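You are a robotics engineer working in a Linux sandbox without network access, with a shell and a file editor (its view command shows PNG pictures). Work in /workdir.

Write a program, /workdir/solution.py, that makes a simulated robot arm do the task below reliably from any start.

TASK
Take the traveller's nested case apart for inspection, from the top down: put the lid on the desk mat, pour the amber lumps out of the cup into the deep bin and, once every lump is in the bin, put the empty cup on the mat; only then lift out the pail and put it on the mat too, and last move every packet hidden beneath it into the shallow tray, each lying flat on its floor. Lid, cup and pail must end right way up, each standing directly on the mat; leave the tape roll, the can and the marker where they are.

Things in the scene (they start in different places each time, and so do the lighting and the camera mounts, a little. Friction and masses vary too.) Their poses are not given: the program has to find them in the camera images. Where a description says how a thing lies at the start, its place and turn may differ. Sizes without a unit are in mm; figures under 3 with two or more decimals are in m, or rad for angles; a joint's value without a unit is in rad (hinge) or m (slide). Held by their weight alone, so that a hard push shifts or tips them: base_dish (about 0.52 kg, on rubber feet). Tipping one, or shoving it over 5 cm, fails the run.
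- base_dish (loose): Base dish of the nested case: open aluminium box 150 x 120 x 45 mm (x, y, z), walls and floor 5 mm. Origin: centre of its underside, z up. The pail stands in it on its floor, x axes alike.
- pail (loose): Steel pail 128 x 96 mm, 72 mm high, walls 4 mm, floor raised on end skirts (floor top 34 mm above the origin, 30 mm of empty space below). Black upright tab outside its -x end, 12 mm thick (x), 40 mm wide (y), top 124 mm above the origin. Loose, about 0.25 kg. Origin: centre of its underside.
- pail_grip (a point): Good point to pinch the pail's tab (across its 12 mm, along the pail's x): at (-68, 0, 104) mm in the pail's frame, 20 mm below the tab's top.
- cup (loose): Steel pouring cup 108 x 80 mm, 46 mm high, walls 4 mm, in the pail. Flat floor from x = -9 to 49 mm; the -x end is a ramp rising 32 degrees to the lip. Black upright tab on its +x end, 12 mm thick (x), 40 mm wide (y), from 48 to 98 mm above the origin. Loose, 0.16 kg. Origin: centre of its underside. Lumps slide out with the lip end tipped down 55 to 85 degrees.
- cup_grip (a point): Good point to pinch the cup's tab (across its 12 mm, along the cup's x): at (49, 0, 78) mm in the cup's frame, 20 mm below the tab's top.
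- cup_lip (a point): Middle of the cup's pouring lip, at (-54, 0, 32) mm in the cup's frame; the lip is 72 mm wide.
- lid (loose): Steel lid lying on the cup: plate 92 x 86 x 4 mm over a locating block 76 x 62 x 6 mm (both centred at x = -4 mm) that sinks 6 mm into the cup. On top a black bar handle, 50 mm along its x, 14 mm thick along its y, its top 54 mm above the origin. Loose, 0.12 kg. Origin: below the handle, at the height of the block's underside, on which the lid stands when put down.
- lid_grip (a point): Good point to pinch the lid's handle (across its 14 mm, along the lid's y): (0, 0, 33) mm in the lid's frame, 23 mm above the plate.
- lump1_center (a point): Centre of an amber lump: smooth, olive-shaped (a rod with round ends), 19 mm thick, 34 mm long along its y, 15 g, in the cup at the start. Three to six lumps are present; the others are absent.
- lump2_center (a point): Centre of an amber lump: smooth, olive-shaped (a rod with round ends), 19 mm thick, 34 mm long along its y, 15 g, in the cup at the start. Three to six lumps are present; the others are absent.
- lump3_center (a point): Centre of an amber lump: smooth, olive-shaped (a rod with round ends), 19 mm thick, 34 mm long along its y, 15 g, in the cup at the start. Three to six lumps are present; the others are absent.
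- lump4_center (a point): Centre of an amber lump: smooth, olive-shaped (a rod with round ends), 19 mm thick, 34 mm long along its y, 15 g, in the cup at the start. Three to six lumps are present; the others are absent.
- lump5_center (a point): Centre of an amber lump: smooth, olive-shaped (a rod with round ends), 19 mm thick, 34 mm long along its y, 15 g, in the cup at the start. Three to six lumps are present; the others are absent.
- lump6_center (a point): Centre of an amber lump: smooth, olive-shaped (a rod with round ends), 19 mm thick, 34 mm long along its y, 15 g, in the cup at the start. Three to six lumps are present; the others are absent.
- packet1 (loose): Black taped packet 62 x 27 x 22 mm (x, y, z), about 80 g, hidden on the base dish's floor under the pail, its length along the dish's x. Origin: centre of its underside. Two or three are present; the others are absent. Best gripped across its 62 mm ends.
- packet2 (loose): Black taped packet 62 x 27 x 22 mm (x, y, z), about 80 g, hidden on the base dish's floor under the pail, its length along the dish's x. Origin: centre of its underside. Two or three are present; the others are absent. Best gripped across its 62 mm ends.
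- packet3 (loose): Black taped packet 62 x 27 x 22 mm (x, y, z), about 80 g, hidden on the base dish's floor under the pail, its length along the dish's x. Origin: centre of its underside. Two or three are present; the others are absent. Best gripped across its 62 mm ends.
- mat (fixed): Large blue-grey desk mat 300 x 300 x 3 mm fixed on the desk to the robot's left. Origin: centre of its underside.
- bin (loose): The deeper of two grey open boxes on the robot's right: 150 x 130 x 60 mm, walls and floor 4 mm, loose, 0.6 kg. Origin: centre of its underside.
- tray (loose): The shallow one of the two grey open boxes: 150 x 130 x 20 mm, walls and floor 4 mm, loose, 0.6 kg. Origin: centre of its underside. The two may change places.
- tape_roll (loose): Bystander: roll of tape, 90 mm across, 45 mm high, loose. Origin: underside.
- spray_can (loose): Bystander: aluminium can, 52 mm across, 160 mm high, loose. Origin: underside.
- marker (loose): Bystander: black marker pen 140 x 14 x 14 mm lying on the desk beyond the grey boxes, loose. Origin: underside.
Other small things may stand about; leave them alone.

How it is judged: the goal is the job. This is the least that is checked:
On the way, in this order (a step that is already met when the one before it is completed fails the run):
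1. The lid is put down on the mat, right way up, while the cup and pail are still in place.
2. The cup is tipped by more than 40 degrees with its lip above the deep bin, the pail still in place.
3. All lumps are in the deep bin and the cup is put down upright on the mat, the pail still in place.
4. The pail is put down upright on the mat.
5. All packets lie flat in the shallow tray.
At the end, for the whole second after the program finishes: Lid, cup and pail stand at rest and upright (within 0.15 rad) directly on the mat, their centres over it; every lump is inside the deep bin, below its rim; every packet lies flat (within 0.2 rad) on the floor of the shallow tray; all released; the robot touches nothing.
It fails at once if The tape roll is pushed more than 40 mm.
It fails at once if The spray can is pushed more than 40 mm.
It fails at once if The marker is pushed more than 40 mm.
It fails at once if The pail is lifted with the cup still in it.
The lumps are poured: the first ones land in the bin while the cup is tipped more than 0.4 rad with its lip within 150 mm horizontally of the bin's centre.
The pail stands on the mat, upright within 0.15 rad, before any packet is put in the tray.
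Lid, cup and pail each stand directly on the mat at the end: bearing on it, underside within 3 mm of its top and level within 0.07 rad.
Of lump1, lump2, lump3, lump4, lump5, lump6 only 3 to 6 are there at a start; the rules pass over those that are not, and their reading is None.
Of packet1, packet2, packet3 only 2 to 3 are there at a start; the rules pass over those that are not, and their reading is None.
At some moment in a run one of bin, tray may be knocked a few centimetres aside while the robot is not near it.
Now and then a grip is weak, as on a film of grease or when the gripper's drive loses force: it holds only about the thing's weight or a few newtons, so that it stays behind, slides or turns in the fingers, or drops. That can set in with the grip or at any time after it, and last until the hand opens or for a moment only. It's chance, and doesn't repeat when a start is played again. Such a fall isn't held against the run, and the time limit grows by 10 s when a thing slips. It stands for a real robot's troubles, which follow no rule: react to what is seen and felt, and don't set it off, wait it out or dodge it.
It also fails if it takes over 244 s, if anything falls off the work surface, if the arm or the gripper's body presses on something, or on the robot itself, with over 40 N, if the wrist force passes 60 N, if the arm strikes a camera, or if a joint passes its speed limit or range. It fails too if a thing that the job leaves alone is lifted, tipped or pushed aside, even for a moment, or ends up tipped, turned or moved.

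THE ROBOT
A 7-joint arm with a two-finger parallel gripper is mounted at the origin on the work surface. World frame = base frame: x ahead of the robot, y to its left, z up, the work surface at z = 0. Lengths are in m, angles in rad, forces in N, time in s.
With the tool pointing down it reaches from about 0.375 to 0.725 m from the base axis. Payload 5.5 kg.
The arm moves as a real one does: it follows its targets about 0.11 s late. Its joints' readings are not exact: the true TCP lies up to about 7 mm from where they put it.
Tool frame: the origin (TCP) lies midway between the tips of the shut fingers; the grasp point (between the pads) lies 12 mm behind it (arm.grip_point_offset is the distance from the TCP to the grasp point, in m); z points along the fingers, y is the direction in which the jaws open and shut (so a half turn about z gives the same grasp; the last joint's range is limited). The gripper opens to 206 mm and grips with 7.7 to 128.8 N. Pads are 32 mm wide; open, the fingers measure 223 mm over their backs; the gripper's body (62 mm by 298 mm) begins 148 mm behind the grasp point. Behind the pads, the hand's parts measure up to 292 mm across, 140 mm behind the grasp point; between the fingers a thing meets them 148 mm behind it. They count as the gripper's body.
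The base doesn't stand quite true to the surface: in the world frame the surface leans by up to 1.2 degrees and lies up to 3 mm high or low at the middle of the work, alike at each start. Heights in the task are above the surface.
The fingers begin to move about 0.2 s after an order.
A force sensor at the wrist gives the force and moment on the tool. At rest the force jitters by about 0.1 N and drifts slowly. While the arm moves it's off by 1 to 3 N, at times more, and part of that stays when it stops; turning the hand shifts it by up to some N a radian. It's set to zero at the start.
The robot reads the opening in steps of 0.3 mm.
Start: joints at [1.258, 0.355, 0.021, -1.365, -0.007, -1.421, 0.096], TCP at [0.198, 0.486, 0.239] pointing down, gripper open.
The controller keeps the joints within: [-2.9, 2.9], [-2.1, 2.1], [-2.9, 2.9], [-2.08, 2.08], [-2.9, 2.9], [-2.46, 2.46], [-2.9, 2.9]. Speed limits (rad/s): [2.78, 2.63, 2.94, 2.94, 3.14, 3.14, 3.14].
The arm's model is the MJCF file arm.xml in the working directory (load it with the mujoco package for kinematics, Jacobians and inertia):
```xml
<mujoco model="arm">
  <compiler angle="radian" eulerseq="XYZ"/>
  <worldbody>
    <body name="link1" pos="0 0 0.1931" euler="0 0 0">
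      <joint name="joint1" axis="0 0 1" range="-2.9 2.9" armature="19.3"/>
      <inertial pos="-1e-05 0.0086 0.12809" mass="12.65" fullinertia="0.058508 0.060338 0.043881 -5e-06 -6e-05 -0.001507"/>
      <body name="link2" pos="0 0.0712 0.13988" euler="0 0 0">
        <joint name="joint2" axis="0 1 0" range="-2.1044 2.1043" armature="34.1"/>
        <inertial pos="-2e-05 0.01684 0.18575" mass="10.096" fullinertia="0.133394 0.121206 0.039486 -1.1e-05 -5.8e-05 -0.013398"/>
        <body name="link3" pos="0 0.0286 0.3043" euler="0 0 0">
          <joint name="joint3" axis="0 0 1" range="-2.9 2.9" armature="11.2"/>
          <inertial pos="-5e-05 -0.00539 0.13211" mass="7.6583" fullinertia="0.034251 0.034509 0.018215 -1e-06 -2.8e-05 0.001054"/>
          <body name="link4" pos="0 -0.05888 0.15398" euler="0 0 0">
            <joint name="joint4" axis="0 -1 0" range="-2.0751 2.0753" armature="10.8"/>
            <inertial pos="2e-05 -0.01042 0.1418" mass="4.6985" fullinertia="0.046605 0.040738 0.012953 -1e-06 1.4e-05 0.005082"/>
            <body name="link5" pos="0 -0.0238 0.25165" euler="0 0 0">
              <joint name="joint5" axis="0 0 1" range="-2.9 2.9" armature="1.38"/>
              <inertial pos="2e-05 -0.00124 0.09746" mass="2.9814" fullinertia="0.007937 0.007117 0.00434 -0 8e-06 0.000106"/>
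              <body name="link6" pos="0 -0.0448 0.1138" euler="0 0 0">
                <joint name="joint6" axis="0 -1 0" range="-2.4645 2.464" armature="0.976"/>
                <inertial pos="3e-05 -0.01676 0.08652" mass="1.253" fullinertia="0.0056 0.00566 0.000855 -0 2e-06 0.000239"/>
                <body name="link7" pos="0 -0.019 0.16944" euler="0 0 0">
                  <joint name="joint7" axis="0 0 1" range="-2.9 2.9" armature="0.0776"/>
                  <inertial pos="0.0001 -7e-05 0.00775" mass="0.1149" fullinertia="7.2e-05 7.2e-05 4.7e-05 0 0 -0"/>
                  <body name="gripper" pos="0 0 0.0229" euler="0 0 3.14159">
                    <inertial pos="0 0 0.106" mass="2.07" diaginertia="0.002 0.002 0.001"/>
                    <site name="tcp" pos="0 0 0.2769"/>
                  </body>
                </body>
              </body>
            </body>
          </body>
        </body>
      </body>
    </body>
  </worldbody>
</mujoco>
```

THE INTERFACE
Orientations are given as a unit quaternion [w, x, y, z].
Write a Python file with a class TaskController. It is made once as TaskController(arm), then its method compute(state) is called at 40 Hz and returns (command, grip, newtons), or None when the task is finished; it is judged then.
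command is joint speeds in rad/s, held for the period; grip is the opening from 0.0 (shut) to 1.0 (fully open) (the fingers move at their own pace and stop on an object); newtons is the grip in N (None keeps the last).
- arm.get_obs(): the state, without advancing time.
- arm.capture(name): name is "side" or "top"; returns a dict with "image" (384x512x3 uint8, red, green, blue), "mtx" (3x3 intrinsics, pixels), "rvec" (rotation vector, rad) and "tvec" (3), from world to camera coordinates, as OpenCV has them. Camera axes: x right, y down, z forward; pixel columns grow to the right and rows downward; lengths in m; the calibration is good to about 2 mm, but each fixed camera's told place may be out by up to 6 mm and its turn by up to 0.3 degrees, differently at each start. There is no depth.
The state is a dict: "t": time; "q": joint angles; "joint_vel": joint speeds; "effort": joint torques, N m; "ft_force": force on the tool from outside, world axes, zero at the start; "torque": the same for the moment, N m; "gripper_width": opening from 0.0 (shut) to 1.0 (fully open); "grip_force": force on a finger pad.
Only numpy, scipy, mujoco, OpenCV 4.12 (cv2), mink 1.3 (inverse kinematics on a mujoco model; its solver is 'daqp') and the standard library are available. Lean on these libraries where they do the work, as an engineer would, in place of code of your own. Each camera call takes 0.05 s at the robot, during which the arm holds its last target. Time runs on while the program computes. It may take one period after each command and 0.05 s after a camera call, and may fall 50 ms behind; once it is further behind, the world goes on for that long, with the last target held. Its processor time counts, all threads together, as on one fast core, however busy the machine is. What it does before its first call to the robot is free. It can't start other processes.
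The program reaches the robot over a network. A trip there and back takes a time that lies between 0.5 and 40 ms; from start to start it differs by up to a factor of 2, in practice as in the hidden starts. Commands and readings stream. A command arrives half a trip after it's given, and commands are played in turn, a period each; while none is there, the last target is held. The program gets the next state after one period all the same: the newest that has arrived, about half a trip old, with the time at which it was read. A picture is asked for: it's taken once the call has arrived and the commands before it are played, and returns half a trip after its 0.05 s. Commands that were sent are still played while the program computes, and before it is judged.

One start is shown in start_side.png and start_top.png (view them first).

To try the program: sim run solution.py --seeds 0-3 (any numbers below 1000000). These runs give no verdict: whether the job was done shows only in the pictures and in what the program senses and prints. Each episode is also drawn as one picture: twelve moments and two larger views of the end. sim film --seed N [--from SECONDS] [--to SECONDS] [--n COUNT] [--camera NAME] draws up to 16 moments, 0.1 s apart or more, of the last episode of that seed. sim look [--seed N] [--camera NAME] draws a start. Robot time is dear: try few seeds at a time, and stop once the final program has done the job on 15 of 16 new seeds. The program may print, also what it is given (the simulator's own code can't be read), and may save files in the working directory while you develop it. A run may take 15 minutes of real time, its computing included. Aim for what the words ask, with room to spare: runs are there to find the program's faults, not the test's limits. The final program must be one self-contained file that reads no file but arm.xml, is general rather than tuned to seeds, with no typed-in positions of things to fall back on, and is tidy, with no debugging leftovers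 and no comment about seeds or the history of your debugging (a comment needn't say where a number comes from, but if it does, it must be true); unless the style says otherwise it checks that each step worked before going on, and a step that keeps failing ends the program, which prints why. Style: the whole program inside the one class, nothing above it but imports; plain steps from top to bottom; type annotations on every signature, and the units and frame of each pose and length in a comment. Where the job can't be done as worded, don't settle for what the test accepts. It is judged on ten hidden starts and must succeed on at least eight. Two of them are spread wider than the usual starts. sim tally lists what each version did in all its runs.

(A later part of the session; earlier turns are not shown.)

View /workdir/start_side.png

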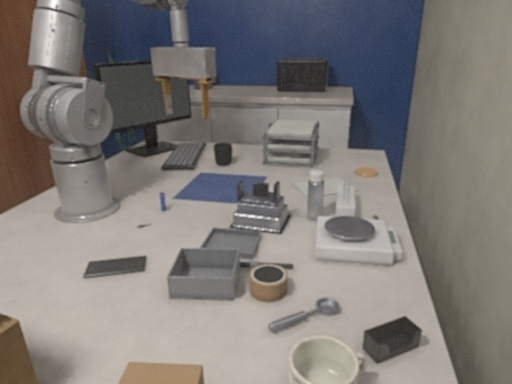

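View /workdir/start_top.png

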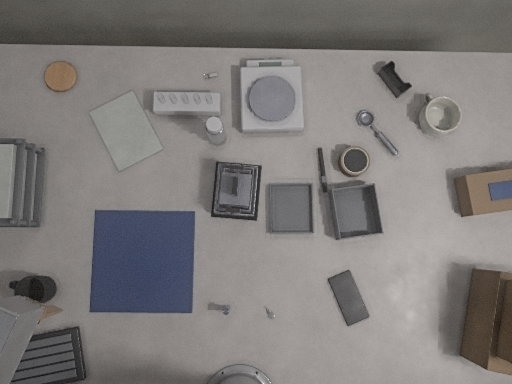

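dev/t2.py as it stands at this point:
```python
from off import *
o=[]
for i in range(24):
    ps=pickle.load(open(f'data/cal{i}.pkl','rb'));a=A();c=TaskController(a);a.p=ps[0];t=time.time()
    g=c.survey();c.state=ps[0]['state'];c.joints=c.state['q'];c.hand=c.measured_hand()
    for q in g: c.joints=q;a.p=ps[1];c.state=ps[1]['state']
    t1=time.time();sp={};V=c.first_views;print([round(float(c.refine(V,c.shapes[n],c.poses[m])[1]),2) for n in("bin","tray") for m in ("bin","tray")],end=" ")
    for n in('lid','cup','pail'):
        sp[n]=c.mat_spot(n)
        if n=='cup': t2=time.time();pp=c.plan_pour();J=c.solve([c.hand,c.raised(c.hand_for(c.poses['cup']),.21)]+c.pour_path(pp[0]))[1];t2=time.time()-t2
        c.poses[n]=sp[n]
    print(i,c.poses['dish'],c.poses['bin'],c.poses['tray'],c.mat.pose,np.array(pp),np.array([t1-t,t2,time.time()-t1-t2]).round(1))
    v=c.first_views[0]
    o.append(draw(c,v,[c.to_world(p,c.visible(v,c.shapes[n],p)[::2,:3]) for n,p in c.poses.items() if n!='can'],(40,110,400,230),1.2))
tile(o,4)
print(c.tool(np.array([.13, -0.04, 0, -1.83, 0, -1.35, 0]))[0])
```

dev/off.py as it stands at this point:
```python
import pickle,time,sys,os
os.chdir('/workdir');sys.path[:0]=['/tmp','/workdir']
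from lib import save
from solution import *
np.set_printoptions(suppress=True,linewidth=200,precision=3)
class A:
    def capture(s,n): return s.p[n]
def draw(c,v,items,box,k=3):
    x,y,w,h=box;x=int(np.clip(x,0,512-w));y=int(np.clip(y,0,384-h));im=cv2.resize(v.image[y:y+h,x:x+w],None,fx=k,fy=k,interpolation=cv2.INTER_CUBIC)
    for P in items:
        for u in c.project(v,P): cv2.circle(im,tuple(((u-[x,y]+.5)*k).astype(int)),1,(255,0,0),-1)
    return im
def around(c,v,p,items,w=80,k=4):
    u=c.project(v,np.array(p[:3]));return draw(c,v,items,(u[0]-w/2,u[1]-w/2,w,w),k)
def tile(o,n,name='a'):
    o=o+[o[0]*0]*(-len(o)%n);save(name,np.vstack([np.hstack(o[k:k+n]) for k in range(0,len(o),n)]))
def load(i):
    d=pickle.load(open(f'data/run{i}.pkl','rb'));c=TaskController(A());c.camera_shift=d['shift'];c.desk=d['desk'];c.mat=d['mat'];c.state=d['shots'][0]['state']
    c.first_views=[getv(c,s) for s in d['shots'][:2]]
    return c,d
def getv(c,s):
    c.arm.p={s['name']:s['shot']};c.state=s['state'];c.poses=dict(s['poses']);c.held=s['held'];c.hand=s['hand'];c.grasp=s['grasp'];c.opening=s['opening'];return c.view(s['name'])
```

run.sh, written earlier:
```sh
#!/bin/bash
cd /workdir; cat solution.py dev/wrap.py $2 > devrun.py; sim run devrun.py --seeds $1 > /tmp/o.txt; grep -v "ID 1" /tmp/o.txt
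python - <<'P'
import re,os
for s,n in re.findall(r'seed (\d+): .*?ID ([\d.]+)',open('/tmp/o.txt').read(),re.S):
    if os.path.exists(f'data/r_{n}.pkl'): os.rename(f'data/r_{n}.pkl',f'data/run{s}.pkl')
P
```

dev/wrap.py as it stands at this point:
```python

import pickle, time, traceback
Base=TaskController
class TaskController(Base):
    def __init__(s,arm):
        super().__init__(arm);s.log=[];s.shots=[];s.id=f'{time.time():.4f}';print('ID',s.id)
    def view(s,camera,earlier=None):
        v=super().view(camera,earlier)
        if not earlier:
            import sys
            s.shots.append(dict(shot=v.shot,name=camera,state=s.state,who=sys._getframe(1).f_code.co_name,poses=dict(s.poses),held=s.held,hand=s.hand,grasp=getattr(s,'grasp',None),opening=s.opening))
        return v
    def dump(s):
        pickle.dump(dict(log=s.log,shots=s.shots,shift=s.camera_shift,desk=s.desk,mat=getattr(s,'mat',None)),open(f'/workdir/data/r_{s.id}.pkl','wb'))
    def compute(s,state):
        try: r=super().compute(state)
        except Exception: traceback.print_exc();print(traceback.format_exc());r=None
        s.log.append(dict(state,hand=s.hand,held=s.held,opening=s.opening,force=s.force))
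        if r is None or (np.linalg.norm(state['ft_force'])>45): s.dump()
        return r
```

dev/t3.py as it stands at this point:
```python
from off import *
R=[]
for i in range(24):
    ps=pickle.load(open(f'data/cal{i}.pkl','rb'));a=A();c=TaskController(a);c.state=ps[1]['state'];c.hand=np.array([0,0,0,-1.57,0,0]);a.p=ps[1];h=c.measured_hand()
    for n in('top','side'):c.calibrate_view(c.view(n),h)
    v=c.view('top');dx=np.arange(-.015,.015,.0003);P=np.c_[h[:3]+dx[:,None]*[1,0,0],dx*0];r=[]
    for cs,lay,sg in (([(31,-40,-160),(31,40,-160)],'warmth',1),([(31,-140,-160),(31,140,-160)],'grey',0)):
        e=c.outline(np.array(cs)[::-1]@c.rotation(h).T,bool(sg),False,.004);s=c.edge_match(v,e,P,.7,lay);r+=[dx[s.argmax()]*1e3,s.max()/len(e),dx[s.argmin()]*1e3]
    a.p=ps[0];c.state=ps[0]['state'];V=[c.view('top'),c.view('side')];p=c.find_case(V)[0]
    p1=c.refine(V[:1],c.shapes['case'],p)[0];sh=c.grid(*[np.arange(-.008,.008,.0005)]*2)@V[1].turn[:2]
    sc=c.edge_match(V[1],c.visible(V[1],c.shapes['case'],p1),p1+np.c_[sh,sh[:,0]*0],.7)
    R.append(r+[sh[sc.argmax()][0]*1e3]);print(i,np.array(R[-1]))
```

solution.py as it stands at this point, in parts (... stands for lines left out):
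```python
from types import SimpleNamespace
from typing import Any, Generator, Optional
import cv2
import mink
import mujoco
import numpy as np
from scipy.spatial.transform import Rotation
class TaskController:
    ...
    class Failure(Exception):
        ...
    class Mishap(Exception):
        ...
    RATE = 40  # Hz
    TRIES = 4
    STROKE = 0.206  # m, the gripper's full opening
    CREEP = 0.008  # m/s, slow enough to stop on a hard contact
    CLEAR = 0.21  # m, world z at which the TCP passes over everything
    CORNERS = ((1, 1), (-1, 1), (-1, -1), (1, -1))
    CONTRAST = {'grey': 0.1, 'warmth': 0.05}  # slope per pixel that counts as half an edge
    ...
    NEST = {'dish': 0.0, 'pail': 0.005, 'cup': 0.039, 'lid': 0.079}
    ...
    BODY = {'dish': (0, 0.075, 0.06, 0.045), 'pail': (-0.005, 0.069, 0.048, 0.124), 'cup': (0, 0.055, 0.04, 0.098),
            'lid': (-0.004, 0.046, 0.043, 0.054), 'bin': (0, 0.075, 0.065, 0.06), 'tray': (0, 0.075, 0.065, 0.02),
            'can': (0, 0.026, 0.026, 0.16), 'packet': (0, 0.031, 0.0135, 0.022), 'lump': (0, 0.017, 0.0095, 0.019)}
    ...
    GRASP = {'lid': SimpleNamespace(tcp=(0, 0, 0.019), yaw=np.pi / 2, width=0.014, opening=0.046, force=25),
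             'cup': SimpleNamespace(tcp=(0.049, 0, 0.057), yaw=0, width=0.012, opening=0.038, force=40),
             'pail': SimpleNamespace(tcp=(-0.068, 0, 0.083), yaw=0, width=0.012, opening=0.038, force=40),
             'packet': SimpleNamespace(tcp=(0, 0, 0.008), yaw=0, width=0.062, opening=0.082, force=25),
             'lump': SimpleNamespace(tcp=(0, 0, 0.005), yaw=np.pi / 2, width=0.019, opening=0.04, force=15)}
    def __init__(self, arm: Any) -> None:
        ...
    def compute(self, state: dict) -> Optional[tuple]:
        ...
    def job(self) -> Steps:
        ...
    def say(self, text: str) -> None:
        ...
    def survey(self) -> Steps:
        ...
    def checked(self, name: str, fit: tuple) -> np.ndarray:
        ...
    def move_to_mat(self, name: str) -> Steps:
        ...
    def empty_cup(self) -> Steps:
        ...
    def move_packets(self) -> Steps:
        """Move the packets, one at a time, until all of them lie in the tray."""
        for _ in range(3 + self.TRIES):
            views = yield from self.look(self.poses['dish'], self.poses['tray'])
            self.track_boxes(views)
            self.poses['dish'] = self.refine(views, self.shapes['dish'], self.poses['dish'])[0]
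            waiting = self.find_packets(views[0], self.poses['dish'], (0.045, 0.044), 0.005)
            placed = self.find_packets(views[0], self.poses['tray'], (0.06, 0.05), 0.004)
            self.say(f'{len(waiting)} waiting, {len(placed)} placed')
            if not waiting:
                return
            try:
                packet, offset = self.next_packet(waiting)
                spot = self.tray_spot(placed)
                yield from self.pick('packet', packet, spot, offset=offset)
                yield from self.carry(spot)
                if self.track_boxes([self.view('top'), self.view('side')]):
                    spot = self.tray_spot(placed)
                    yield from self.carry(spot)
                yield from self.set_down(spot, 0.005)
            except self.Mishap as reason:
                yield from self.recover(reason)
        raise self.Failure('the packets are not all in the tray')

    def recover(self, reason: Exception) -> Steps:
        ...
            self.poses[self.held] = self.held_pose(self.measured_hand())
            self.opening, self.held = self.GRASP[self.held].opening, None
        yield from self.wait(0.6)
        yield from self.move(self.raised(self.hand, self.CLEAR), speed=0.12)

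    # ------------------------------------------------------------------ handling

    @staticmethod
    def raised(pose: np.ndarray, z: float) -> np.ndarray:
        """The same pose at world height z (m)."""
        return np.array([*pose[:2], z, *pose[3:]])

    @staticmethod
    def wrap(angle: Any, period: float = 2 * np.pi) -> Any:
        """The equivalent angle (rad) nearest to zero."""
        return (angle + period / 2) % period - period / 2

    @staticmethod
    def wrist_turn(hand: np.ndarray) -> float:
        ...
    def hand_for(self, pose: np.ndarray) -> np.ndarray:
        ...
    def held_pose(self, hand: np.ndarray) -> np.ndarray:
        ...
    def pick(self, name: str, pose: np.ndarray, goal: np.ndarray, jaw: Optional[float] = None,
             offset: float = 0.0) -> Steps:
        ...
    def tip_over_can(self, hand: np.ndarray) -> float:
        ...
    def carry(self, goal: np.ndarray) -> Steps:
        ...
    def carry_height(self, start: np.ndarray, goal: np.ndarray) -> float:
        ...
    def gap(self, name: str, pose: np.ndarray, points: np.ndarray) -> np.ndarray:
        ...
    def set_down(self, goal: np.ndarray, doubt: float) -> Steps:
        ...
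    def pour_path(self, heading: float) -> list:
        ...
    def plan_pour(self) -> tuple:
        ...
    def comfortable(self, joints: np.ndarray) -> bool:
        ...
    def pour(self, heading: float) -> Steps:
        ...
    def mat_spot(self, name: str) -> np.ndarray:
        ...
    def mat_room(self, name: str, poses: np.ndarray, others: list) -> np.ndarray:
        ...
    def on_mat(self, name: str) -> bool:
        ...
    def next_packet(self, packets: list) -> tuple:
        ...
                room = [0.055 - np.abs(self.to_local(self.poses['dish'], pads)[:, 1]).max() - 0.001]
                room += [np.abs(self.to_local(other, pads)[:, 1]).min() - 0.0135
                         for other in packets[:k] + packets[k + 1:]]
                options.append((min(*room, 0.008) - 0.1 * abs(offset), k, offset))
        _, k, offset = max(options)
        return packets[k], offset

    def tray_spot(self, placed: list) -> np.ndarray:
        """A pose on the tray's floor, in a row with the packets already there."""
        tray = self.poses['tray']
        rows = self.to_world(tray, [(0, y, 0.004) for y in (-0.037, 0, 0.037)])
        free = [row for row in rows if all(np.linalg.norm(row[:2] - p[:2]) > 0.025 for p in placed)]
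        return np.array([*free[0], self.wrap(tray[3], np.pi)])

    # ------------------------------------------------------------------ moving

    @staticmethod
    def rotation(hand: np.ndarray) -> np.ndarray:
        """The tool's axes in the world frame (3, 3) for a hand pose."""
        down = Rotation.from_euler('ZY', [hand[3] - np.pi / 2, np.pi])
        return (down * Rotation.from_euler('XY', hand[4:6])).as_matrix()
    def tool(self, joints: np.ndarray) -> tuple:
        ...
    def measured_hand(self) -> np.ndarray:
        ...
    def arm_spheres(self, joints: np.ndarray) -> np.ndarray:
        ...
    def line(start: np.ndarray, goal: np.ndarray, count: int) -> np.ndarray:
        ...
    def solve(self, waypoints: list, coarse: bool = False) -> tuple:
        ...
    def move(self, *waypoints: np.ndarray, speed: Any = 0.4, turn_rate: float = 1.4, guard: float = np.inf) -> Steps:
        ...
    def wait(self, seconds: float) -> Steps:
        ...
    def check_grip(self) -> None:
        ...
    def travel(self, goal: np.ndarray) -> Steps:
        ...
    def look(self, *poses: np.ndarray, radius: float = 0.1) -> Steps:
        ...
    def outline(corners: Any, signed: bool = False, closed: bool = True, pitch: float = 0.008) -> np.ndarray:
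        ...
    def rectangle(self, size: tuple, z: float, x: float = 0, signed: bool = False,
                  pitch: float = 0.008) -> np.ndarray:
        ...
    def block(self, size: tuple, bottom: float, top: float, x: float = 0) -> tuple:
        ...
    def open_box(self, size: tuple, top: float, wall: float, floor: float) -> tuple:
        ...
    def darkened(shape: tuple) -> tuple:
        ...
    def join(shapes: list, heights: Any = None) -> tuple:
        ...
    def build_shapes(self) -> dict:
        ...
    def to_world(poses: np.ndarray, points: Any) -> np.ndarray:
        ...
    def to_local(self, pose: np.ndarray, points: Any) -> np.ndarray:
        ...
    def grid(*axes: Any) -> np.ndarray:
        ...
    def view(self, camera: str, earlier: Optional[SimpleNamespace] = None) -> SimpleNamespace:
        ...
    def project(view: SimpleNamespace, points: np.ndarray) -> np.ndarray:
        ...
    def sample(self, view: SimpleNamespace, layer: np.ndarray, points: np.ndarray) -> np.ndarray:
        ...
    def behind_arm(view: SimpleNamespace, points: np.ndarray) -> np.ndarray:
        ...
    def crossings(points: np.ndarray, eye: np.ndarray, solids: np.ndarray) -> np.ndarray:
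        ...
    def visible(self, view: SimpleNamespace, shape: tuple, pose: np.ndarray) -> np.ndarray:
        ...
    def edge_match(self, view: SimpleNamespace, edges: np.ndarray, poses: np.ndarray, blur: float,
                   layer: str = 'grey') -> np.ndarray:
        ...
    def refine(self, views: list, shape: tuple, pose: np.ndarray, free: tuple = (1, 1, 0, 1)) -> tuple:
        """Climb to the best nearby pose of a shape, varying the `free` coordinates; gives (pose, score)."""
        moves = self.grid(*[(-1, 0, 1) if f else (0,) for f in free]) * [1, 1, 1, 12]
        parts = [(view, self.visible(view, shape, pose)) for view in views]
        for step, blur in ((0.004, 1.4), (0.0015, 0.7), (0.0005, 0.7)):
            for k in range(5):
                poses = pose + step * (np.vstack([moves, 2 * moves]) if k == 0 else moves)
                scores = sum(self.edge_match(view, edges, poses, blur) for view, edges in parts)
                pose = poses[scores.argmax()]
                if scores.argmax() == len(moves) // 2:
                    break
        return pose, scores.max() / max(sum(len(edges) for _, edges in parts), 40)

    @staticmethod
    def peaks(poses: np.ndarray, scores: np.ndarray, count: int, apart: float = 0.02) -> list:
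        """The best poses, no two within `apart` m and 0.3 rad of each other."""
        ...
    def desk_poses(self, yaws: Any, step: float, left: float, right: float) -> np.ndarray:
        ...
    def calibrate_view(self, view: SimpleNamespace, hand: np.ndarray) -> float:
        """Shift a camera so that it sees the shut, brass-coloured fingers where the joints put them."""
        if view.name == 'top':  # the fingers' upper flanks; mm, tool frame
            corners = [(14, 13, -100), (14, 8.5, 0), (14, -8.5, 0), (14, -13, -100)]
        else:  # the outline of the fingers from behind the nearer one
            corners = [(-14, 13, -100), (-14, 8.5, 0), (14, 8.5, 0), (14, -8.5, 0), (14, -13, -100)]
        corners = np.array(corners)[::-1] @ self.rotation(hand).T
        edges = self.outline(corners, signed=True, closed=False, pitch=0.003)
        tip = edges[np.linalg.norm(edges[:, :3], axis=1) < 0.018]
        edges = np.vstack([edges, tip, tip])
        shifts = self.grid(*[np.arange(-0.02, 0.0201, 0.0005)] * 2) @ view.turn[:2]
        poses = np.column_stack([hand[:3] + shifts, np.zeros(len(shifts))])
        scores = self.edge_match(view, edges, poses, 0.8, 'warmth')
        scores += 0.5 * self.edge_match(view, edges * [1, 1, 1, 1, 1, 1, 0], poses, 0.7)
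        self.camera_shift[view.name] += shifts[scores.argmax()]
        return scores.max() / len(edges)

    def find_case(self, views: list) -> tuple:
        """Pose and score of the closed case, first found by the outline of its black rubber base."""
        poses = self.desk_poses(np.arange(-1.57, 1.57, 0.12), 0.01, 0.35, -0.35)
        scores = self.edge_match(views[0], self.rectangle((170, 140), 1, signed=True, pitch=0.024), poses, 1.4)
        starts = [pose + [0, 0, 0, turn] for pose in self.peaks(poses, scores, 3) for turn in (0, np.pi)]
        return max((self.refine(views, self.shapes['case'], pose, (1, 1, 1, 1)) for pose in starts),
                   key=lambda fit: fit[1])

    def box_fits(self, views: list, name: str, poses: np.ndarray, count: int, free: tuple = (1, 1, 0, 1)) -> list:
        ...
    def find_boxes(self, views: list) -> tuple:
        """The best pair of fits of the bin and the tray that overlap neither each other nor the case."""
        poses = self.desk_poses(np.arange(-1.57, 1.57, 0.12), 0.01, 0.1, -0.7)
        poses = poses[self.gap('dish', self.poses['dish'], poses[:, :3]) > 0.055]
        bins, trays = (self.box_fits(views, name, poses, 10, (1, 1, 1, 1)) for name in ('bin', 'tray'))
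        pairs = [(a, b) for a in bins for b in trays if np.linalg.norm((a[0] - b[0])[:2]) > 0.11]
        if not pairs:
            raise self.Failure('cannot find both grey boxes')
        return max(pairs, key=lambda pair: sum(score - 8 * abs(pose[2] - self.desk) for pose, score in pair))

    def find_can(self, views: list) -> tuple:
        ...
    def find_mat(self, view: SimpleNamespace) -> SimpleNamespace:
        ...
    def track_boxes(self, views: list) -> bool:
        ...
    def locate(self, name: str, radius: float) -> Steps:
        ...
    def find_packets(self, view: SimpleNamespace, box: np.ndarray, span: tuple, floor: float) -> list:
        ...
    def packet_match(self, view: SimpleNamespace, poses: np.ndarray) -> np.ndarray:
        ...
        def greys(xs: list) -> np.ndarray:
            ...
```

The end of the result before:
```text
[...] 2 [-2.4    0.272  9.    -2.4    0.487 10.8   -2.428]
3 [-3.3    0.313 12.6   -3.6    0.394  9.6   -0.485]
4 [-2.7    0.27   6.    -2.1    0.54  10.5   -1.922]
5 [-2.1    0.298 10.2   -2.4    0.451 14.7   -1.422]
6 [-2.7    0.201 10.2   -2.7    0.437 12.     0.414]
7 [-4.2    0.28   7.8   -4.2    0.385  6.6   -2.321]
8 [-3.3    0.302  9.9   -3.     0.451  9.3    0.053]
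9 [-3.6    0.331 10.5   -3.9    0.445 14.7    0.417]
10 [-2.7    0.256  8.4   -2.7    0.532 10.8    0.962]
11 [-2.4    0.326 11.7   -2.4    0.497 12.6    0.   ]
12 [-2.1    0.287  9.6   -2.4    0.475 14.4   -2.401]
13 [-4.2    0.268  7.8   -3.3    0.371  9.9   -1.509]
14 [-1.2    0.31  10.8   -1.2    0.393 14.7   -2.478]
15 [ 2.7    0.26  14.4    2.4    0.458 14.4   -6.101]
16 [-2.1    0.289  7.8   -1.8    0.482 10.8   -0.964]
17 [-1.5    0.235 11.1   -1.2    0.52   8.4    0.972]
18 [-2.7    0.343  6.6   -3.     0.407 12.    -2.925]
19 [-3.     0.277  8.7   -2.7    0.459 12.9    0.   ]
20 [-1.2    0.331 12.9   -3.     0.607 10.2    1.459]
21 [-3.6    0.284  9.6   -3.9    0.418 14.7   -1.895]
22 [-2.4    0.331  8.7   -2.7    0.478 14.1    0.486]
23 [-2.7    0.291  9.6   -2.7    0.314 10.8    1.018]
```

```bash
cd /workdir; cat > dev/ed.py <<'E'
s=open('/workdir/solution.py').read()
def rep(a,b):
    global s
    assert s.count(a)==1,(s.count(a),a);s=s.replace(a,b)
def between(a,b,new):
    global s
    i=s.index(a);j=s.index(b,i+1) if b else len(s);s=s[:i]+new+s[j:]
def done(): open('/workdir/solution.py','w').write(s)
E
cd dev; python - <<'E'
from ed import *
between("        if view.name == 'top':  # the fingers","    def find_case",'''        if view.name == 'top':  # the fingers' upper flanks, then the front edge of the body; mm, tool frame
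            lines = [[(14, -12, -80), (14, -8.5, 0), (14, 8.5, 0), (14, 12, -80)], [(28, 45, -160), (28, -45, -160)]]
        else:  # the fingers' outline from behind the nearer one, then their tips once more
            lines = [[(13, -13, -100), (13, -8.5, 0), (13, 8.5, 0), (-13, 8.5, 0), (-13, 13, -100)],
                     [(13, 8.5, 0), (-13, 8.5, 0)]]
        edges = np.vstack([self.outline(np.array(line) @ self.rotation(hand).T, True, False, 0.003) for line in lines])
        shifts = self.grid(*[np.arange(-0.022, 0.0221, 0.0005)] * 2) @ view.turn[:2]
        poses = np.column_stack([hand[:3] + shifts, np.zeros(len(shifts))])
        scores = self.edge_match(view, edges, poses, 0.8, 'warmth')
        scores += 0.7 * self.edge_match(view, edges * [1, 1, 1, 1, 1, 1, 0], poses, 0.7)
        self.camera_shift[view.name] += shifts[scores.argmax()]
        return scores.max() / len(edges)

''')
between("        parts = [(view, self.visible","    @staticmethod\n    def peaks",'''        parts = [(view, self.visible(view, shape, pose)) for view in views]
        count, height = max(sum(len(edges) for _, edges in parts), 40), pose[2]
        for step, blur in ((0.004, 1.4), (0.0015, 0.7), (0.0005, 0.7)):
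            for k in range(5):
                poses = pose + step * (np.vstack([moves, 2 * moves]) if k == 0 else moves)
                scores = sum(self.edge_match(view, edges, poses, blur) for view, edges in parts) / count
                scores -= 600 * (poses[:, 2] - height) ** 2  # the height is known to a few mm beforehand
                pose = poses[scores.argmax()]
                if scores.argmax() == len(moves) // 2:
                    break
        return pose, scores.max()

''')
rep("""        return max((self.refine(views, self.shapes['case'], pose, (1, 1, 1, 1)) for pose in starts),
                   key=lambda fit: fit[1])""","""        fits = [self.refine(views, self.shapes['case'], pose, (1, 1, 1, 1)) for pose in starts]
        return self.refine(views, self.shapes['case'], max(fits, key=lambda fit: fit[1])[0], (1, 1, 1, 1))""")
rep("key=lambda pair: sum(score - 8 * abs(pose[2] - self.desk) for pose, score in pair))","key=lambda pair: pair[0][1] + pair[1][1])")
rep("set_down(spot, 0.005)","set_down(spot, 0.006)")
done()
E
OMP_NUM_THREADS=1 python t2.py | cut -c1-125; time ./run.sh 0-1
```

```text
[0.46, 0.26, 0.36, 0.5] 0 [0.654 0.118 0.005 0.032] [ 0.553 -0.209  0.005 -0.082] [ 0.508 -0.402  0.002  0.2  ] [ 0.451  0.42
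[0.48, 0.36, 0.3, 0.56] 1 [0.608 0.074 0.003 0.308] [ 0.542 -0.452  0.005 -0.178] [ 0.59  -0.159  0.005  0.188] [0.497 0.354 
[0.37, 0.29, 0.3, 0.51] 2 [ 0.497  0.043  0.004 -0.256] [ 0.49  -0.442  0.006 -0.118] [ 0.428 -0.14   0.004 -0.166] [ 0.443  
[0.3, 0.22, 0.29, 0.35] 3 [0.628 0.066 0.007 0.11 ] [ 0.533 -0.29   0.01   0.104] [ 0.444 -0.098  0.006 -0.004] [ 0.5    0.37
[0.36, 0.31, 0.26, 0.42] 4 [ 0.506  0.054  0.005 -0.178] [ 0.58  -0.337  0.002 -0.1  ] [ 0.514 -0.166  0.005  0.41 ] [0.436 0
[0.46, 0.41, 0.36, 0.53] 5 [ 0.66  -0.05   0.005 -0.286] [ 0.481 -0.35   0.002 -0.058] [ 0.459 -0.097  0.003  0.38 ] [ 0.524 
[0.41, 0.31, 0.29, 0.45] 6 [ 0.668 -0.064  0.009 -0.304] [ 0.513 -0.451  0.007  0.122] [ 0.446 -0.143  0.005  0.188] [ 0.51  
[0.41, 0.38, 0.32, 0.49] 7 [ 0.579 -0.01   0.006 -0.154] [ 0.44  -0.424  0.005  0.008] [ 0.481 -0.187  0.006  0.368] [0.518 0
[0.38, 0.22, 0.27, 0.48] 8 [0.644 0.07  0.005 0.194] [ 0.521 -0.243  0.004 -0.316] [ 0.424 -0.475  0.004 -0.082] [ 0.517  0.3
[0.37, 0.27, 0.28, 0.45] 9 [0.671 0.005 0.007 0.062] [ 0.503 -0.351  0.004  0.11 ] [ 0.426 -0.128  0.007  0.074] [0.46  0.283
[0.37, 0.26, 0.25, 0.48] 10 [ 0.538 -0.017  0.006 -0.16 ] [ 0.516 -0.315  0.004 -0.202] [ 0.388 -0.445  0.001 -0.286] [ 0.637
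[0.36, 0.32, 0.24, 0.47] 11 [ 0.562  0.08   0.005 -0.022] [ 0.585 -0.33   0.005 -0.106] [ 0.457 -0.124  0.005  0.458] [0.416 
[0.38, 0.31, 0.29, 0.51] 12 [ 0.499  0.112  0.004 -0.154] [ 0.54  -0.226  0.003 -0.034] [ 0.479 -0.466  0.001 -0.334] [ 0.458
[0.42, 0.34, 0.29, 0.55] 13 [ 0.558  0.031  0.005 -0.136] [ 0.483 -0.452  0.004  0.092] [ 0.575 -0.173  0.005  0.044] [ 0.524
[0.38, 0.28, 0.29, 0.32] 14 [0.618 0.007 0.007 0.086] [ 0.478 -0.263  0.005  0.188] [ 0.438 -0.097  0.005  0.158] [0.602 0.27
[0.37, 0.26, 0.26, 0.45] 15 [ 0.659  0.03   0.005 -0.34 ] [ 0.498 -0.198  0.004 -0.106] [ 0.425 -0.415  0.003 -0.052] [0.48  
[0.38, 0.33, 0.29, 0.5] 16 [ 0.497  0.004  0.002 -0.046] [ 0.401 -0.166  0.003 -0.184] [ 0.463 -0.371  0.002 -0.022] [ 0.397 
[0.51, 0.28, 0.37, 0.55] 17 [ 0.66  -0.053  0.007 -0.202] [ 0.424 -0.138  0.003  0.242] [ 0.512 -0.397  0.005 -0.25 ] [ 0.47 
[0.41, 0.22, 0.36, 0.46] 18 [ 0.562  0.066  0.003 -0.076] [ 0.531 -0.218  0.002 -0.064] [ 0.438 -0.432  0.003  0.038] [0.603 
[0.37, 0.29, 0.32, 0.52] 19 [ 0.498  0.04   0.005 -0.208] [ 0.609 -0.164  0.005 -0.112] [ 0.478 -0.471  0.005 -0.052] [ 0.444
[0.39, 0.37, 0.22, 0.47] 20 [0.491 0.112 0.001 0.332] [ 0.542 -0.352  0.003  0.2  ] [ 0.491 -0.108  0.002  0.278] [ 0.571  0.
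[0.42, 0.31, 0.3, 0.51] 21 [ 0.488  0.061  0.005 -0.274] [ 0.515 -0.474  0.008 -0.088] [ 0.577 -0.262  0.009  0.206] [ 0.455 
[0.39, 0.29, 0.3, 0.47] 22 [0.499 0.082 0.005 0.122] [ 0.534 -0.374  0.005 -0.046] [ 0.547 -0.144  0.006 -0.094] [0.524 0.32 
[0.36, 0.2, 0.27, 0.47] 23 [ 0.613 -0.014  0.008 -0.148] [ 0.521 -0.217  0.006  0.008] [ 0.543 -0.44   0.007 -0.136] [0.542 0
[ 0.342 -0.002  0.242]
seed 0: ran (68.66 s, 2.64 s of it while the program computed)
  peaks (forces smoothed over 0.04 s; joint_speed as a share of its limit): {'wrist_N': 21.85, 'joint_speed': 0.59}
  printed:
    Traceback (most recent call last):
      File "/workdir/devrun.py", line 853, in compute
        try: r=super().compute(state)
               ~~~~~~~~~~~~~~~^^^^^^^
      File "/workdir/devrun.py", line 74, in compute
        target = next(self.steps)
      File "/workdir/devrun.py", line 91, in job
        yield from self.move_packets()
      File "/workdir/devrun.py", line 167, in move_packets
        placed = self.find_packets(views[0], self.poses['tray'], (0.06, 0.05), 0.004)
      File "/workdir/devrun.py", line 823, in find_packets
        scores = self.packet_match(view, poses)
      File "/workdir/devrun.py", line 836, in packet_match
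        band, black = greys([0.013]), greys([-0.026, -0.014, 0, 0.026])
                      ~~~~~^^^^^^^^^
      File "/workdir/devrun.py", line 835, in greys
        return self.sample(view, view.grey, self.to_world(poses.astype(np.float32), points))
               ~~~~~~~~~~~^^^^^^^^^^^^^^^^^^^^^^^^^^^^^^^^^^^^^^^^^^^^^^^^^^^^^^^^^^^^^^^^^^
      File "/workdir/devrun.py", line 641, in sample
        return cv2.remap(layer, self.project(view, points), None, cv2.INTER_LINEAR)
               ~~~~~~~~~^^^^^^^^^^^^^^^^^^^^^^^^^^^^^^^^^^^^^^^^^^^^^^^^^^^^^^^^^^^
    cv2.error: OpenCV(4.12.0) /io/opencv/modules/imgproc/src/imgwarp.cpp:1713: error: (-215:Assertion failed) dst.cols < SHRT_MAX && dst.rows < SHRT_MAX && src.cols < SHRT_MAX && src.rows < SHRT_MAX in function 'remap'
    
      22.2 s  the lid stands on the mat
      50.6 s  the cup stands on the mat
      66.0 s  the pail stands on the mat
      67.0 s  the bin has moved by 57 mm
    Traceback (most recent call last):
      File "/workdir/devrun.py", line 853, in compute
        try: r=super().compute(state)
               ~~~~~~~~~~~~~~~^^^^^^^
      File "/workdir/devrun.py", line 74, in compute
        target = next(self.steps)
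      File "/workdir/devrun.py", line 91, in job
        yield from self.move_packets()
      File "/workdir/devrun.py", line 167, in move_packets
        placed = self.find_packets(views[0], self.poses['tray'], (0.06, 0.05), 0.004)
      File "/workdir/devrun.py", line 823, in find_packets
        scores = self.packet_match(view, poses)
      File "/workdir/devrun.py", line 836, in packet_match
        band, black = greys([0.013]), greys([-0.026, -0.014, 0, 0.026])
                      ~~~~~^^^^^^^^^
      File "/workdir/devrun.py", line 835, in greys
        return self.sample(view, view.grey, self.to_world(poses.astype(np.float32), points))
               ~~~~~~~~~~~^^^^^^^^^^^^^^^^^^^^^^^^^^^^^^^^^^^^^^^^^^^^^^^^^^^^^^^^^^^^^^^^^^
      File "/workdir/devrun.py", line 641, in sample
        return cv2.remap(layer, self.project(view, points), None, cv2.INTER_LINEAR)
               ~~~~~~~~~^^^^^^^^^^^^^^^^^^^^^^^^^^^^^^^^^^^^^^^^^^^^^^^^^^^^^^^^^^^
    cv2.error: OpenCV(4.12.0) /io/opencv/modules/imgproc/src/imgwarp.cpp:1713: error: (-215:Assertion failed) dst.cols < SHRT_MAX && dst.rows < SHRT_MAX && src.cols < SHRT_MAX && src.rows < SHRT_MAX in function 'remap'
    
seed 1: ran (71.93 s, 3.45 s of it while the program computed)
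  peaks (forces smoothed over 0.04 s; joint_speed as a share of its limit): {'wrist_N': 19.78, 'joint_speed': 0.58}
  printed:
    Traceback (most recent call last):
      File "/workdir/devrun.py", line 853, in compute
        try: r=super().compute(state)
               ~~~~~~~~~~~~~~~^^^^^^^
      File "/workdir/devrun.py", line 74, in compute
        target = next(self.steps)
      File "/workdir/devrun.py", line 91, in job
        yield from self.move_packets()
      File "/workdir/devrun.py", line 167, in move_packets
        placed = self.find_packets(views[0], self.poses['tray'], (0.06, 0.05), 0.004)
      File "/workdir/devrun.py", line 823, in find_packets
        scores = self.packet_match(view, poses)
      File "/workdir/devrun.py", line 836, in packet_match
        band, black = greys([0.013]), greys([-0.026, -0.014, 0, 0.026])
                      ~~~~~^^^^^^^^^
      File "/workdir/devrun.py", line 835, in greys
        return self.sample(view, view.grey, self.to_world(poses.astype(np.float32), points))
               ~~~~~~~~~~~^^^^^^^^^^^^^^^^^^^^^^^^^^^^^^^^^^^^^^^^^^^^^^^^^^^^^^^^^^^^^^^^^^
      File "/workdir/devrun.py", line 641, in sample
        return cv2.remap(layer, self.project(view, points), None, cv2.INTER_LINEAR)
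               ~~~~~~~~~^^^^^^^^^^^^^^^^^^^^^^^^^^^^^^^^^^^^^^^^^^^^^^^^^^^^^^^^^^^
    cv2.error: OpenCV(4.12.0) /io/opencv/modules/imgproc/src/imgwarp.cpp:1713: error: (-215:Assertion failed) dst.cols < SHRT_MAX && dst.rows < SHRT_MAX && src.cols < SHRT_MAX && src.rows < SHRT_MAX in function 'remap'
    
      22.5 s  the lid stands on the mat
      53.7 s  the cup stands on the mat
      69.3 s  the pail stands on the mat
      70.3 s  the tray has moved by 68 mm
    Traceback (most recent call last):
      File "/workdir/devrun.py", line 853, in compute
        try: r=super().compute(state)
               ~~~~~~~~~~~~~~~^^^^^^^
      File "/workdir/devrun.py", line 74, in compute
        target = next(self.steps)
      File "/workdir/devrun.py", line 91, in job
        yield from self.move_packets()
      File "/workdir/devrun.py", line 167, in move_packets
        placed = self.find_packets(views[0], self.poses['tray'], (0.06, 0.05), 0.004)
      File "/workdir/devrun.py", line 823, in find_packets
        scores = self.packet_match(view, poses)
      File "/workdir/devrun.py", line 836, in packet_match
        band, black = greys([0.013]), greys([-0.026, -0.014, 0, 0.026])
                      ~~~~~^^^^^^^^^
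      File "/workdir/devrun.py", line 835, in greys
        return self.sample(view, view.grey, self.to_world(poses.astype(np.float32), points))
               ~~~~~~~~~~~^^^^^^^^^^^^^^^^^^^^^^^^^^^^^^^^^^^^^^^^^^^^^^^^^^^^^^^^^^^^^^^^^^
      File "/workdir/devrun.py", line 641, in sample
        return cv2.remap(layer, self.project(view, points), None, cv2.INTER_LINEAR)
               ~~~~~~~~~^^^^^^^^^^^^^^^^^^^^^^^^^^^^^^^^^^^^^^^^^^^^^^^^^^^^^^^^^^^
    cv2.error: OpenCV(4.12.0) /io/opencv/modules/imgproc/src/imgwarp.cpp:1713: error: (-215:Assertion failed) dst.cols < SHRT_MAX && dst.rows < SHRT_MAX && src.cols < SHRT_MAX && src.rows < SHRT_MAX in function 'remap'
    
seed 0 drawn, picture: /workdir/pics/film_53_0.png
seed 1 drawn, picture: /workdir/pics/film_53_1.png
2 run

real	2m6.175s
user	0m0.062s
sys	0m0.017s
```

```bash
cd /workdir/dev; python - <<'E'
from ed import *
rep("""        return cv2.remap(layer, self.project(view, points), None, cv2.INTER_LINEAR)""","""        pixels = self.project(view, points)
        return np.concatenate([cv2.remap(layer, pixels[k:k + 30000], None, cv2.INTER_LINEAR)
                               for k in range(0, len(pixels), 30000)])""")
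done()
s=open('wrap.py').read().replace("traceback.print_exc();print(traceback.format_exc())","print(traceback.format_exc()[-700:])");open('wrap.py','w').write(s)
E
cat > t4.py <<'E'
from off import *
o=[]
for i in (3,14,21):
    ps=pickle.load(open(f'data/cal{i}.pkl','rb'));a=A();c=TaskController(a);a.p=ps[0];t=time.time()
    g=c.survey();c.state=ps[0]['state'];c.joints=c.state['q'];c.hand=c.measured_hand()
    for q in g: c.joints=q;a.p=ps[1];c.state=ps[1]['state']
    print(c.camera_shift)
    m=(c.poses['bin']+c.poses['tray'])/2
    for v in c.first_views:o.append(around(c,v,m,[c.to_world(p,c.visible(v,c.shapes[n],p)[::2,:3]) for n,p in c.poses.items() if n in('bin','tray','dish')],160,4))
tile(o[::2]+o[1::2],3)
E
python t4.py
```

View /tmp/a.png

View /workdir/pics/film_53_1.png

```text
{'top': array([-0.003, -0.006, -0.   ]), 'side': array([-0.002, -0.005, -0.01 ])}
{'top': array([-0.007,  0.002, -0.001]), 'side': array([-0.008, -0.006, -0.008])}
{'top': array([0.001, 0.003, 0.   ]), 'side': array([-0.007, -0.005, -0.008])}
```

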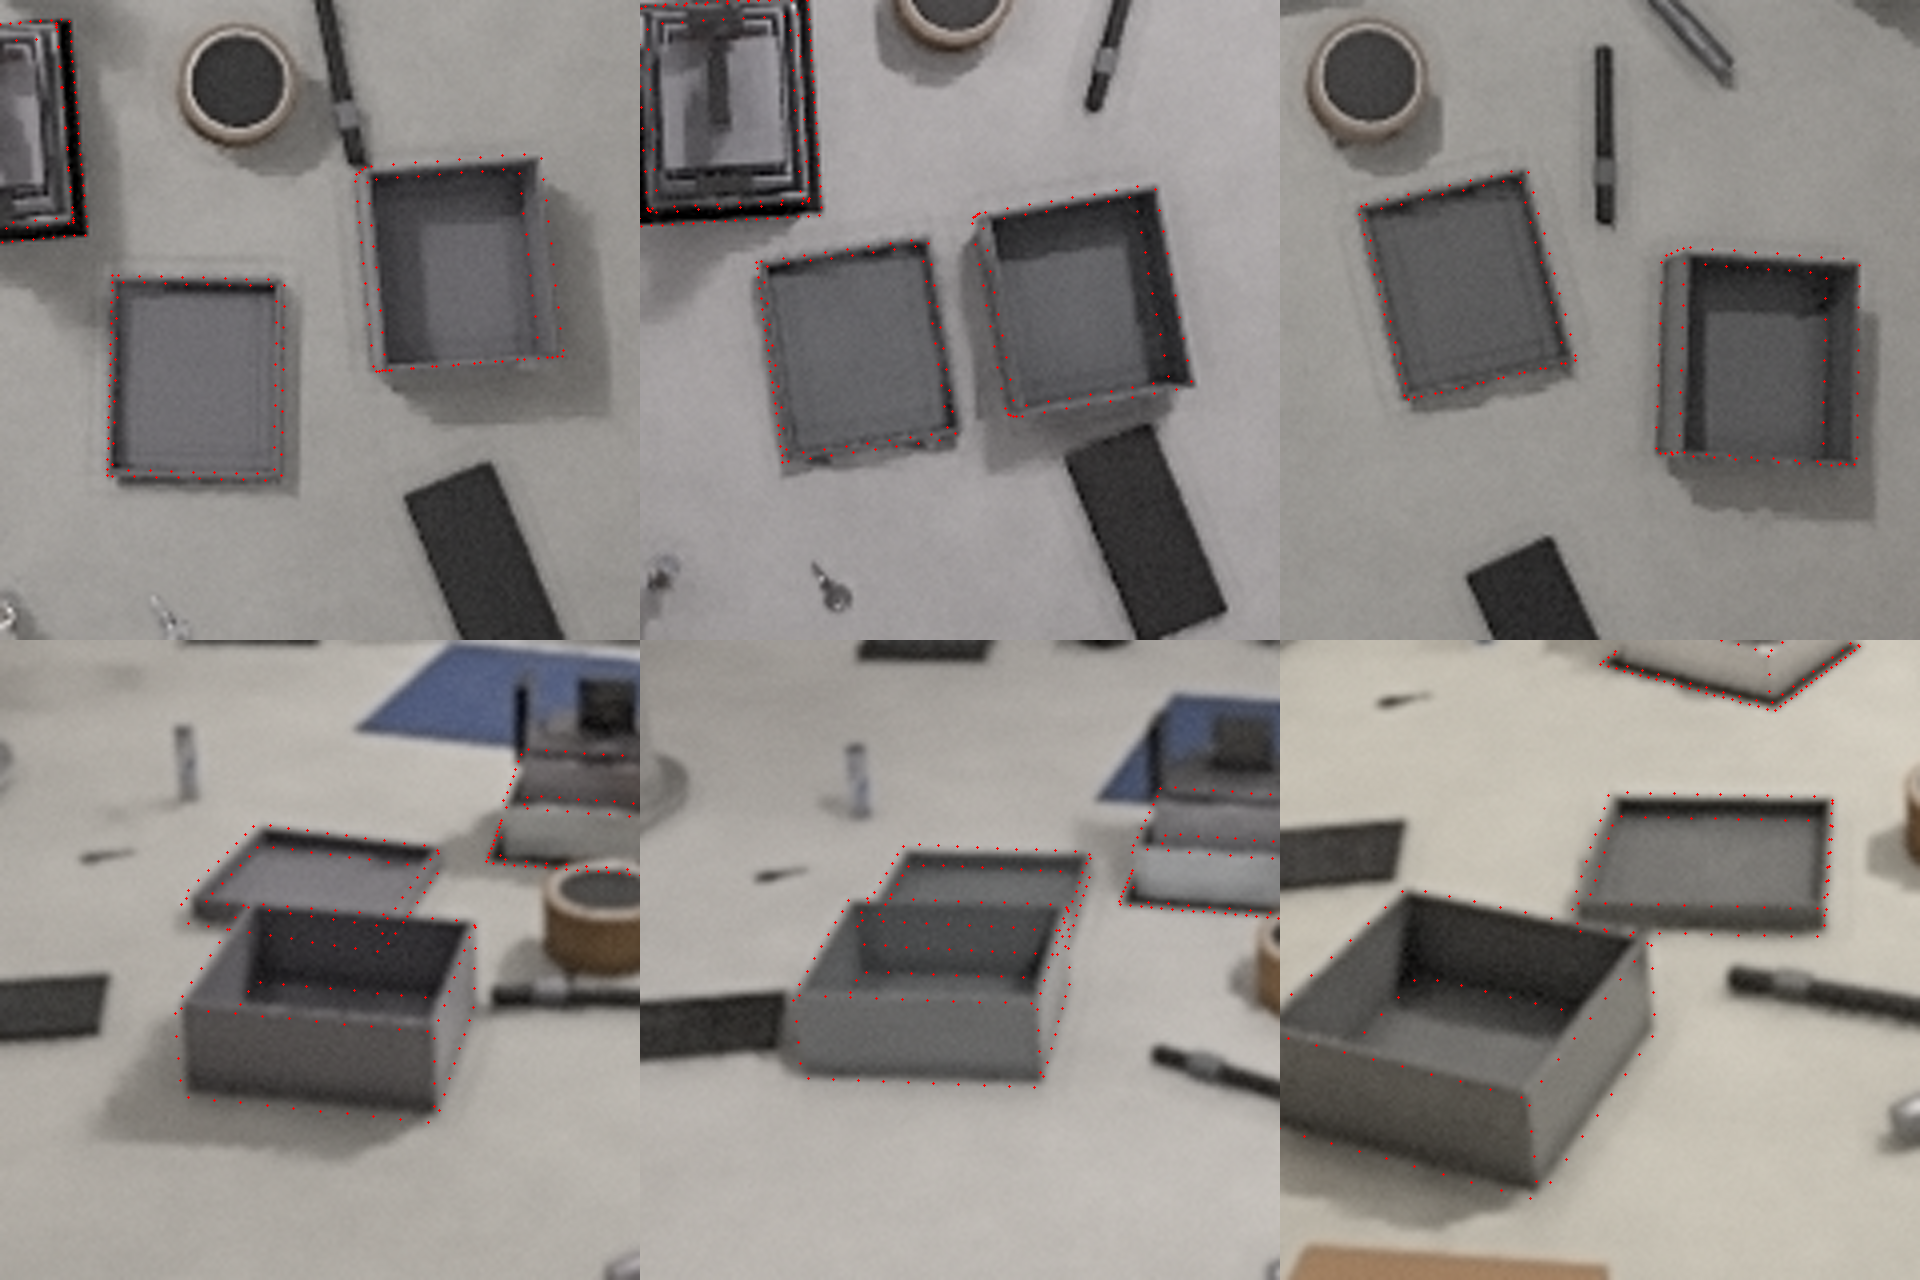

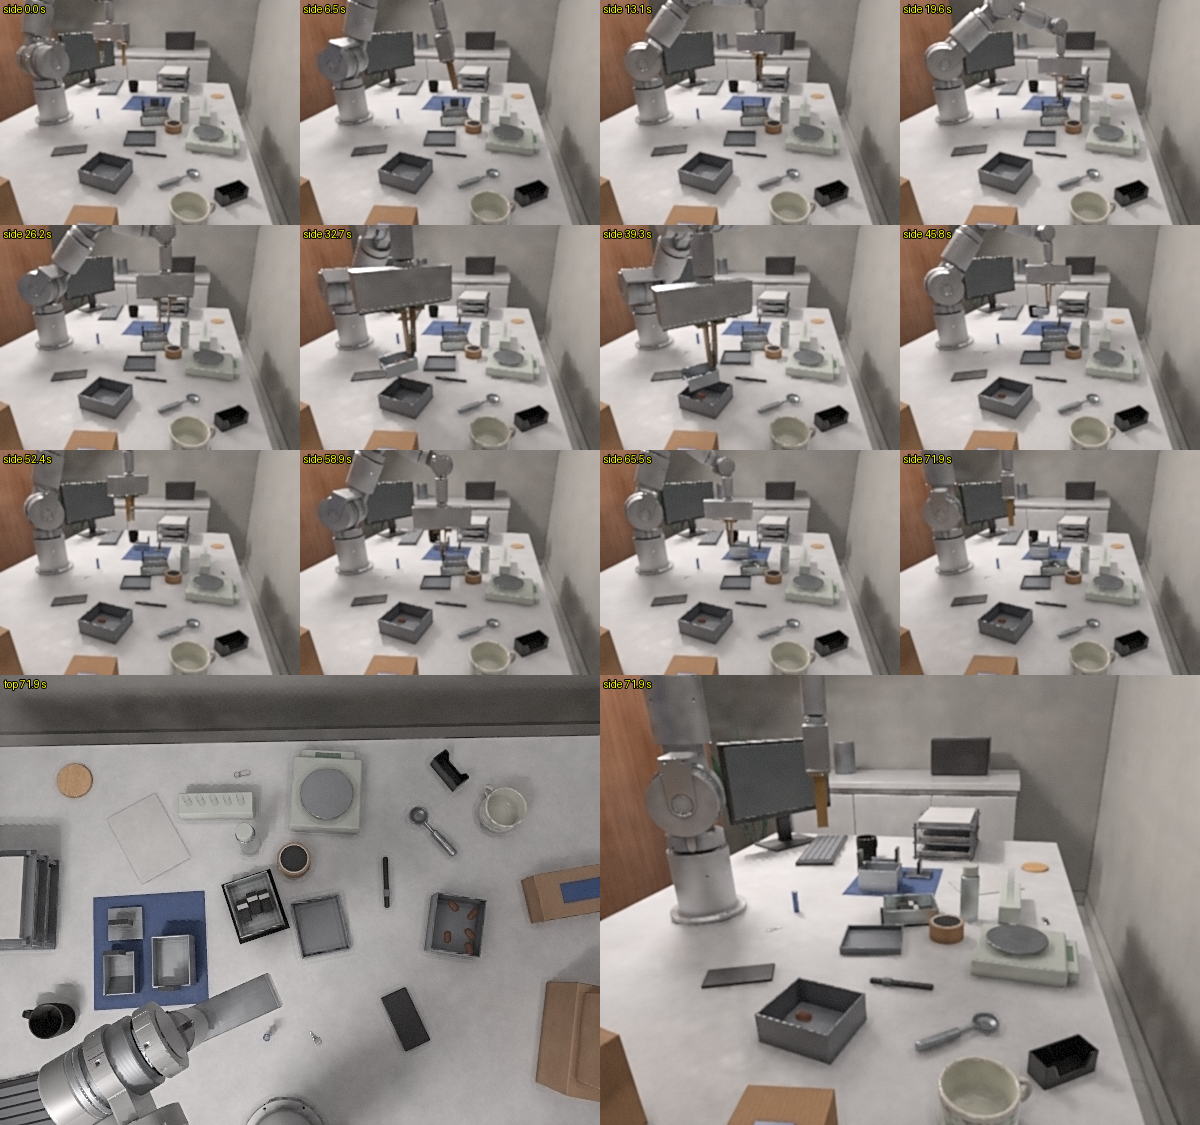

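```bash
cd /workdir/dev; python - <<'E'
from ed import *
between("    def tray_spot(","    # ------------------------------------------------------------------ moving",'''    def tray_spot(self, placed: list, yaw: float, offset: float) -> np.ndarray:
        """A pose on the tray's floor with room for a packet (now at `yaw`) and the pads, `offset` m to its side.

        Three crosswise rows are preferred, from one end to the other.
        """
        tray = self.poses['tray']
        places = self.grid(np.arange(-0.045, 0.0451, 0.003), np.arange(-0.039, 0.0391, 0.003), [0.004],
                           self.wrap(yaw - tray[3]) // np.pi * np.pi + np.pi / 2 * np.arange(2))
        poses = np.column_stack([self.to_world(tray, places[:, :3]), tray[3] + places[:, 3]])
        sides = min(-0.0135, offset - 0.016), max(0.0135, offset + 0.016)
        footprint = self.grid(np.linspace(-0.048, 0.048, 9), np.linspace(*sides, 3), [0])
        points = self.to_world(poses, footprint).reshape(-1, 3)
        room = np.min([-self.gap('tray', tray, points) - 0.004] + [self.gap('packet', p, points) for p in placed], 0)
        room = room.reshape(len(poses), -1).min(1)
        if room.max() < 0:
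            raise self.Failure('there is no room in the tray')
        untidy = np.abs(places[:, 0] + 0.042) + np.abs(places[:, 1]) + 0.1 * np.abs(np.cos(places[:, 3]))
        spot = poses[np.argmax(np.minimum(room, 0.009) - 0.05 * untidy)]
        return np.array([*spot[:3], yaw + self.wrap(spot[3] - yaw)])

''')
s_="self.tray_spot(placed, packet[3], offset)"
import ed
ed.s=ed.s.replace("self.tray_spot(placed)",s_)
rep("""                if self.track_boxes([self.view('top'), self.view('side')]):
                    spot =""","""                tray = self.poses['tray']
                if self.track_boxes([self.view('top'), self.view('side')]):
                    placed = [self.moved_with(p, tray, self.poses['tray']) for p in placed]
                    spot =""")
rep("""    @staticmethod
    def grid(""","""    def moved_with(self, pose: np.ndarray, old: np.ndarray, new: np.ndarray) -> np.ndarray:
        \"\"\"The pose of a thing after the box it lies in has moved from one pose to another.\"\"\"
        return np.array([*self.to_world(new, self.to_local(old, pose[:3]))[0], pose[3] + new[3] - old[3]])

    @staticmethod
    def grid(""")
done()
E
time ./run.sh 2-5
```

```text
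seed 2: ran (128.83 s, 3.93 s of it while the program computed)
  peaks (forces smoothed over 0.04 s; joint_speed as a share of its limit): {'wrist_N': 22.47, 'joint_speed': 0.51}
  printed:
      22.8 s  the lid stands on the mat
      54.5 s  the cup stands on the mat
      69.1 s  the pail stands on the mat
      70.1 s  the tray has moved by 43 mm
      70.1 s  3 waiting, 0 placed
      88.7 s  3 waiting, 1 placed
     108.0 s  1 waiting, 2 placed
     127.1 s  3 waiting, 3 placed
    Stopped at 127.1 s: there is no room in the tray
seed 3: ran (115.88 s, 3.92 s of it while the program computed)
  peaks (forces smoothed over 0.04 s; joint_speed as a share of its limit): {'wrist_N': 21.5, 'joint_speed': 0.59}
  printed:
      22.4 s  the lid stands on the mat
      32.1 s  the tray has moved by 72 mm
      51.4 s  the cup stands on the mat
      66.5 s  the pail stands on the mat
      67.5 s  3 waiting, 0 placed
      86.5 s  2 waiting, 1 placed
     105.5 s  1 waiting, 2 placed
     109.8 s  the fingers met something on the way to the packet; looking again
     114.0 s  0 waiting, 2 placed
     114.0 s  done
seed 4: ran (121.36 s, 3.77 s of it while the program computed)
  peaks (forces smoothed over 0.04 s; joint_speed as a share of its limit): {'wrist_N': 22.21, 'joint_speed': 0.51}
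  printed:
      22.4 s  the lid stands on the mat
      51.2 s  the cup stands on the mat
      64.5 s  the pail stands on the mat
      65.6 s  3 waiting, 0 placed
      82.8 s  2 waiting, 1 placed
     101.6 s  1 waiting, 2 placed
     119.6 s  0 waiting, 3 placed
     119.6 s  done
seed 5: ran (126.56 s, 3.84 s of it while the program computed)
  peaks (forces smoothed over 0.04 s; joint_speed as a share of its limit): {'wrist_N': 20.26, 'joint_speed': 0.54}
  printed:
      23.2 s  the lid stands on the mat
      51.7 s  the cup stands on the mat
      66.3 s  the pail stands on the mat
      67.3 s  the tray has moved by 40 mm
      67.3 s  3 waiting, 0 placed
      86.8 s  3 waiting, 1 placed
     106.2 s  1 waiting, 2 placed
     124.8 s  0 waiting, 3 placed
     124.8 s  done
seed 2 drawn, picture: /workdir/pics/film_57_2.png
seed 3 drawn, picture: /workdir/pics/film_57_3.png
seed 4 drawn, picture: /workdir/pics/film_57_4.png
seed 5 drawn, picture: /workdir/pics/film_57_5.png
4 run

real	3m0.440s
user	0m0.057s
sys	0m0.022s
```

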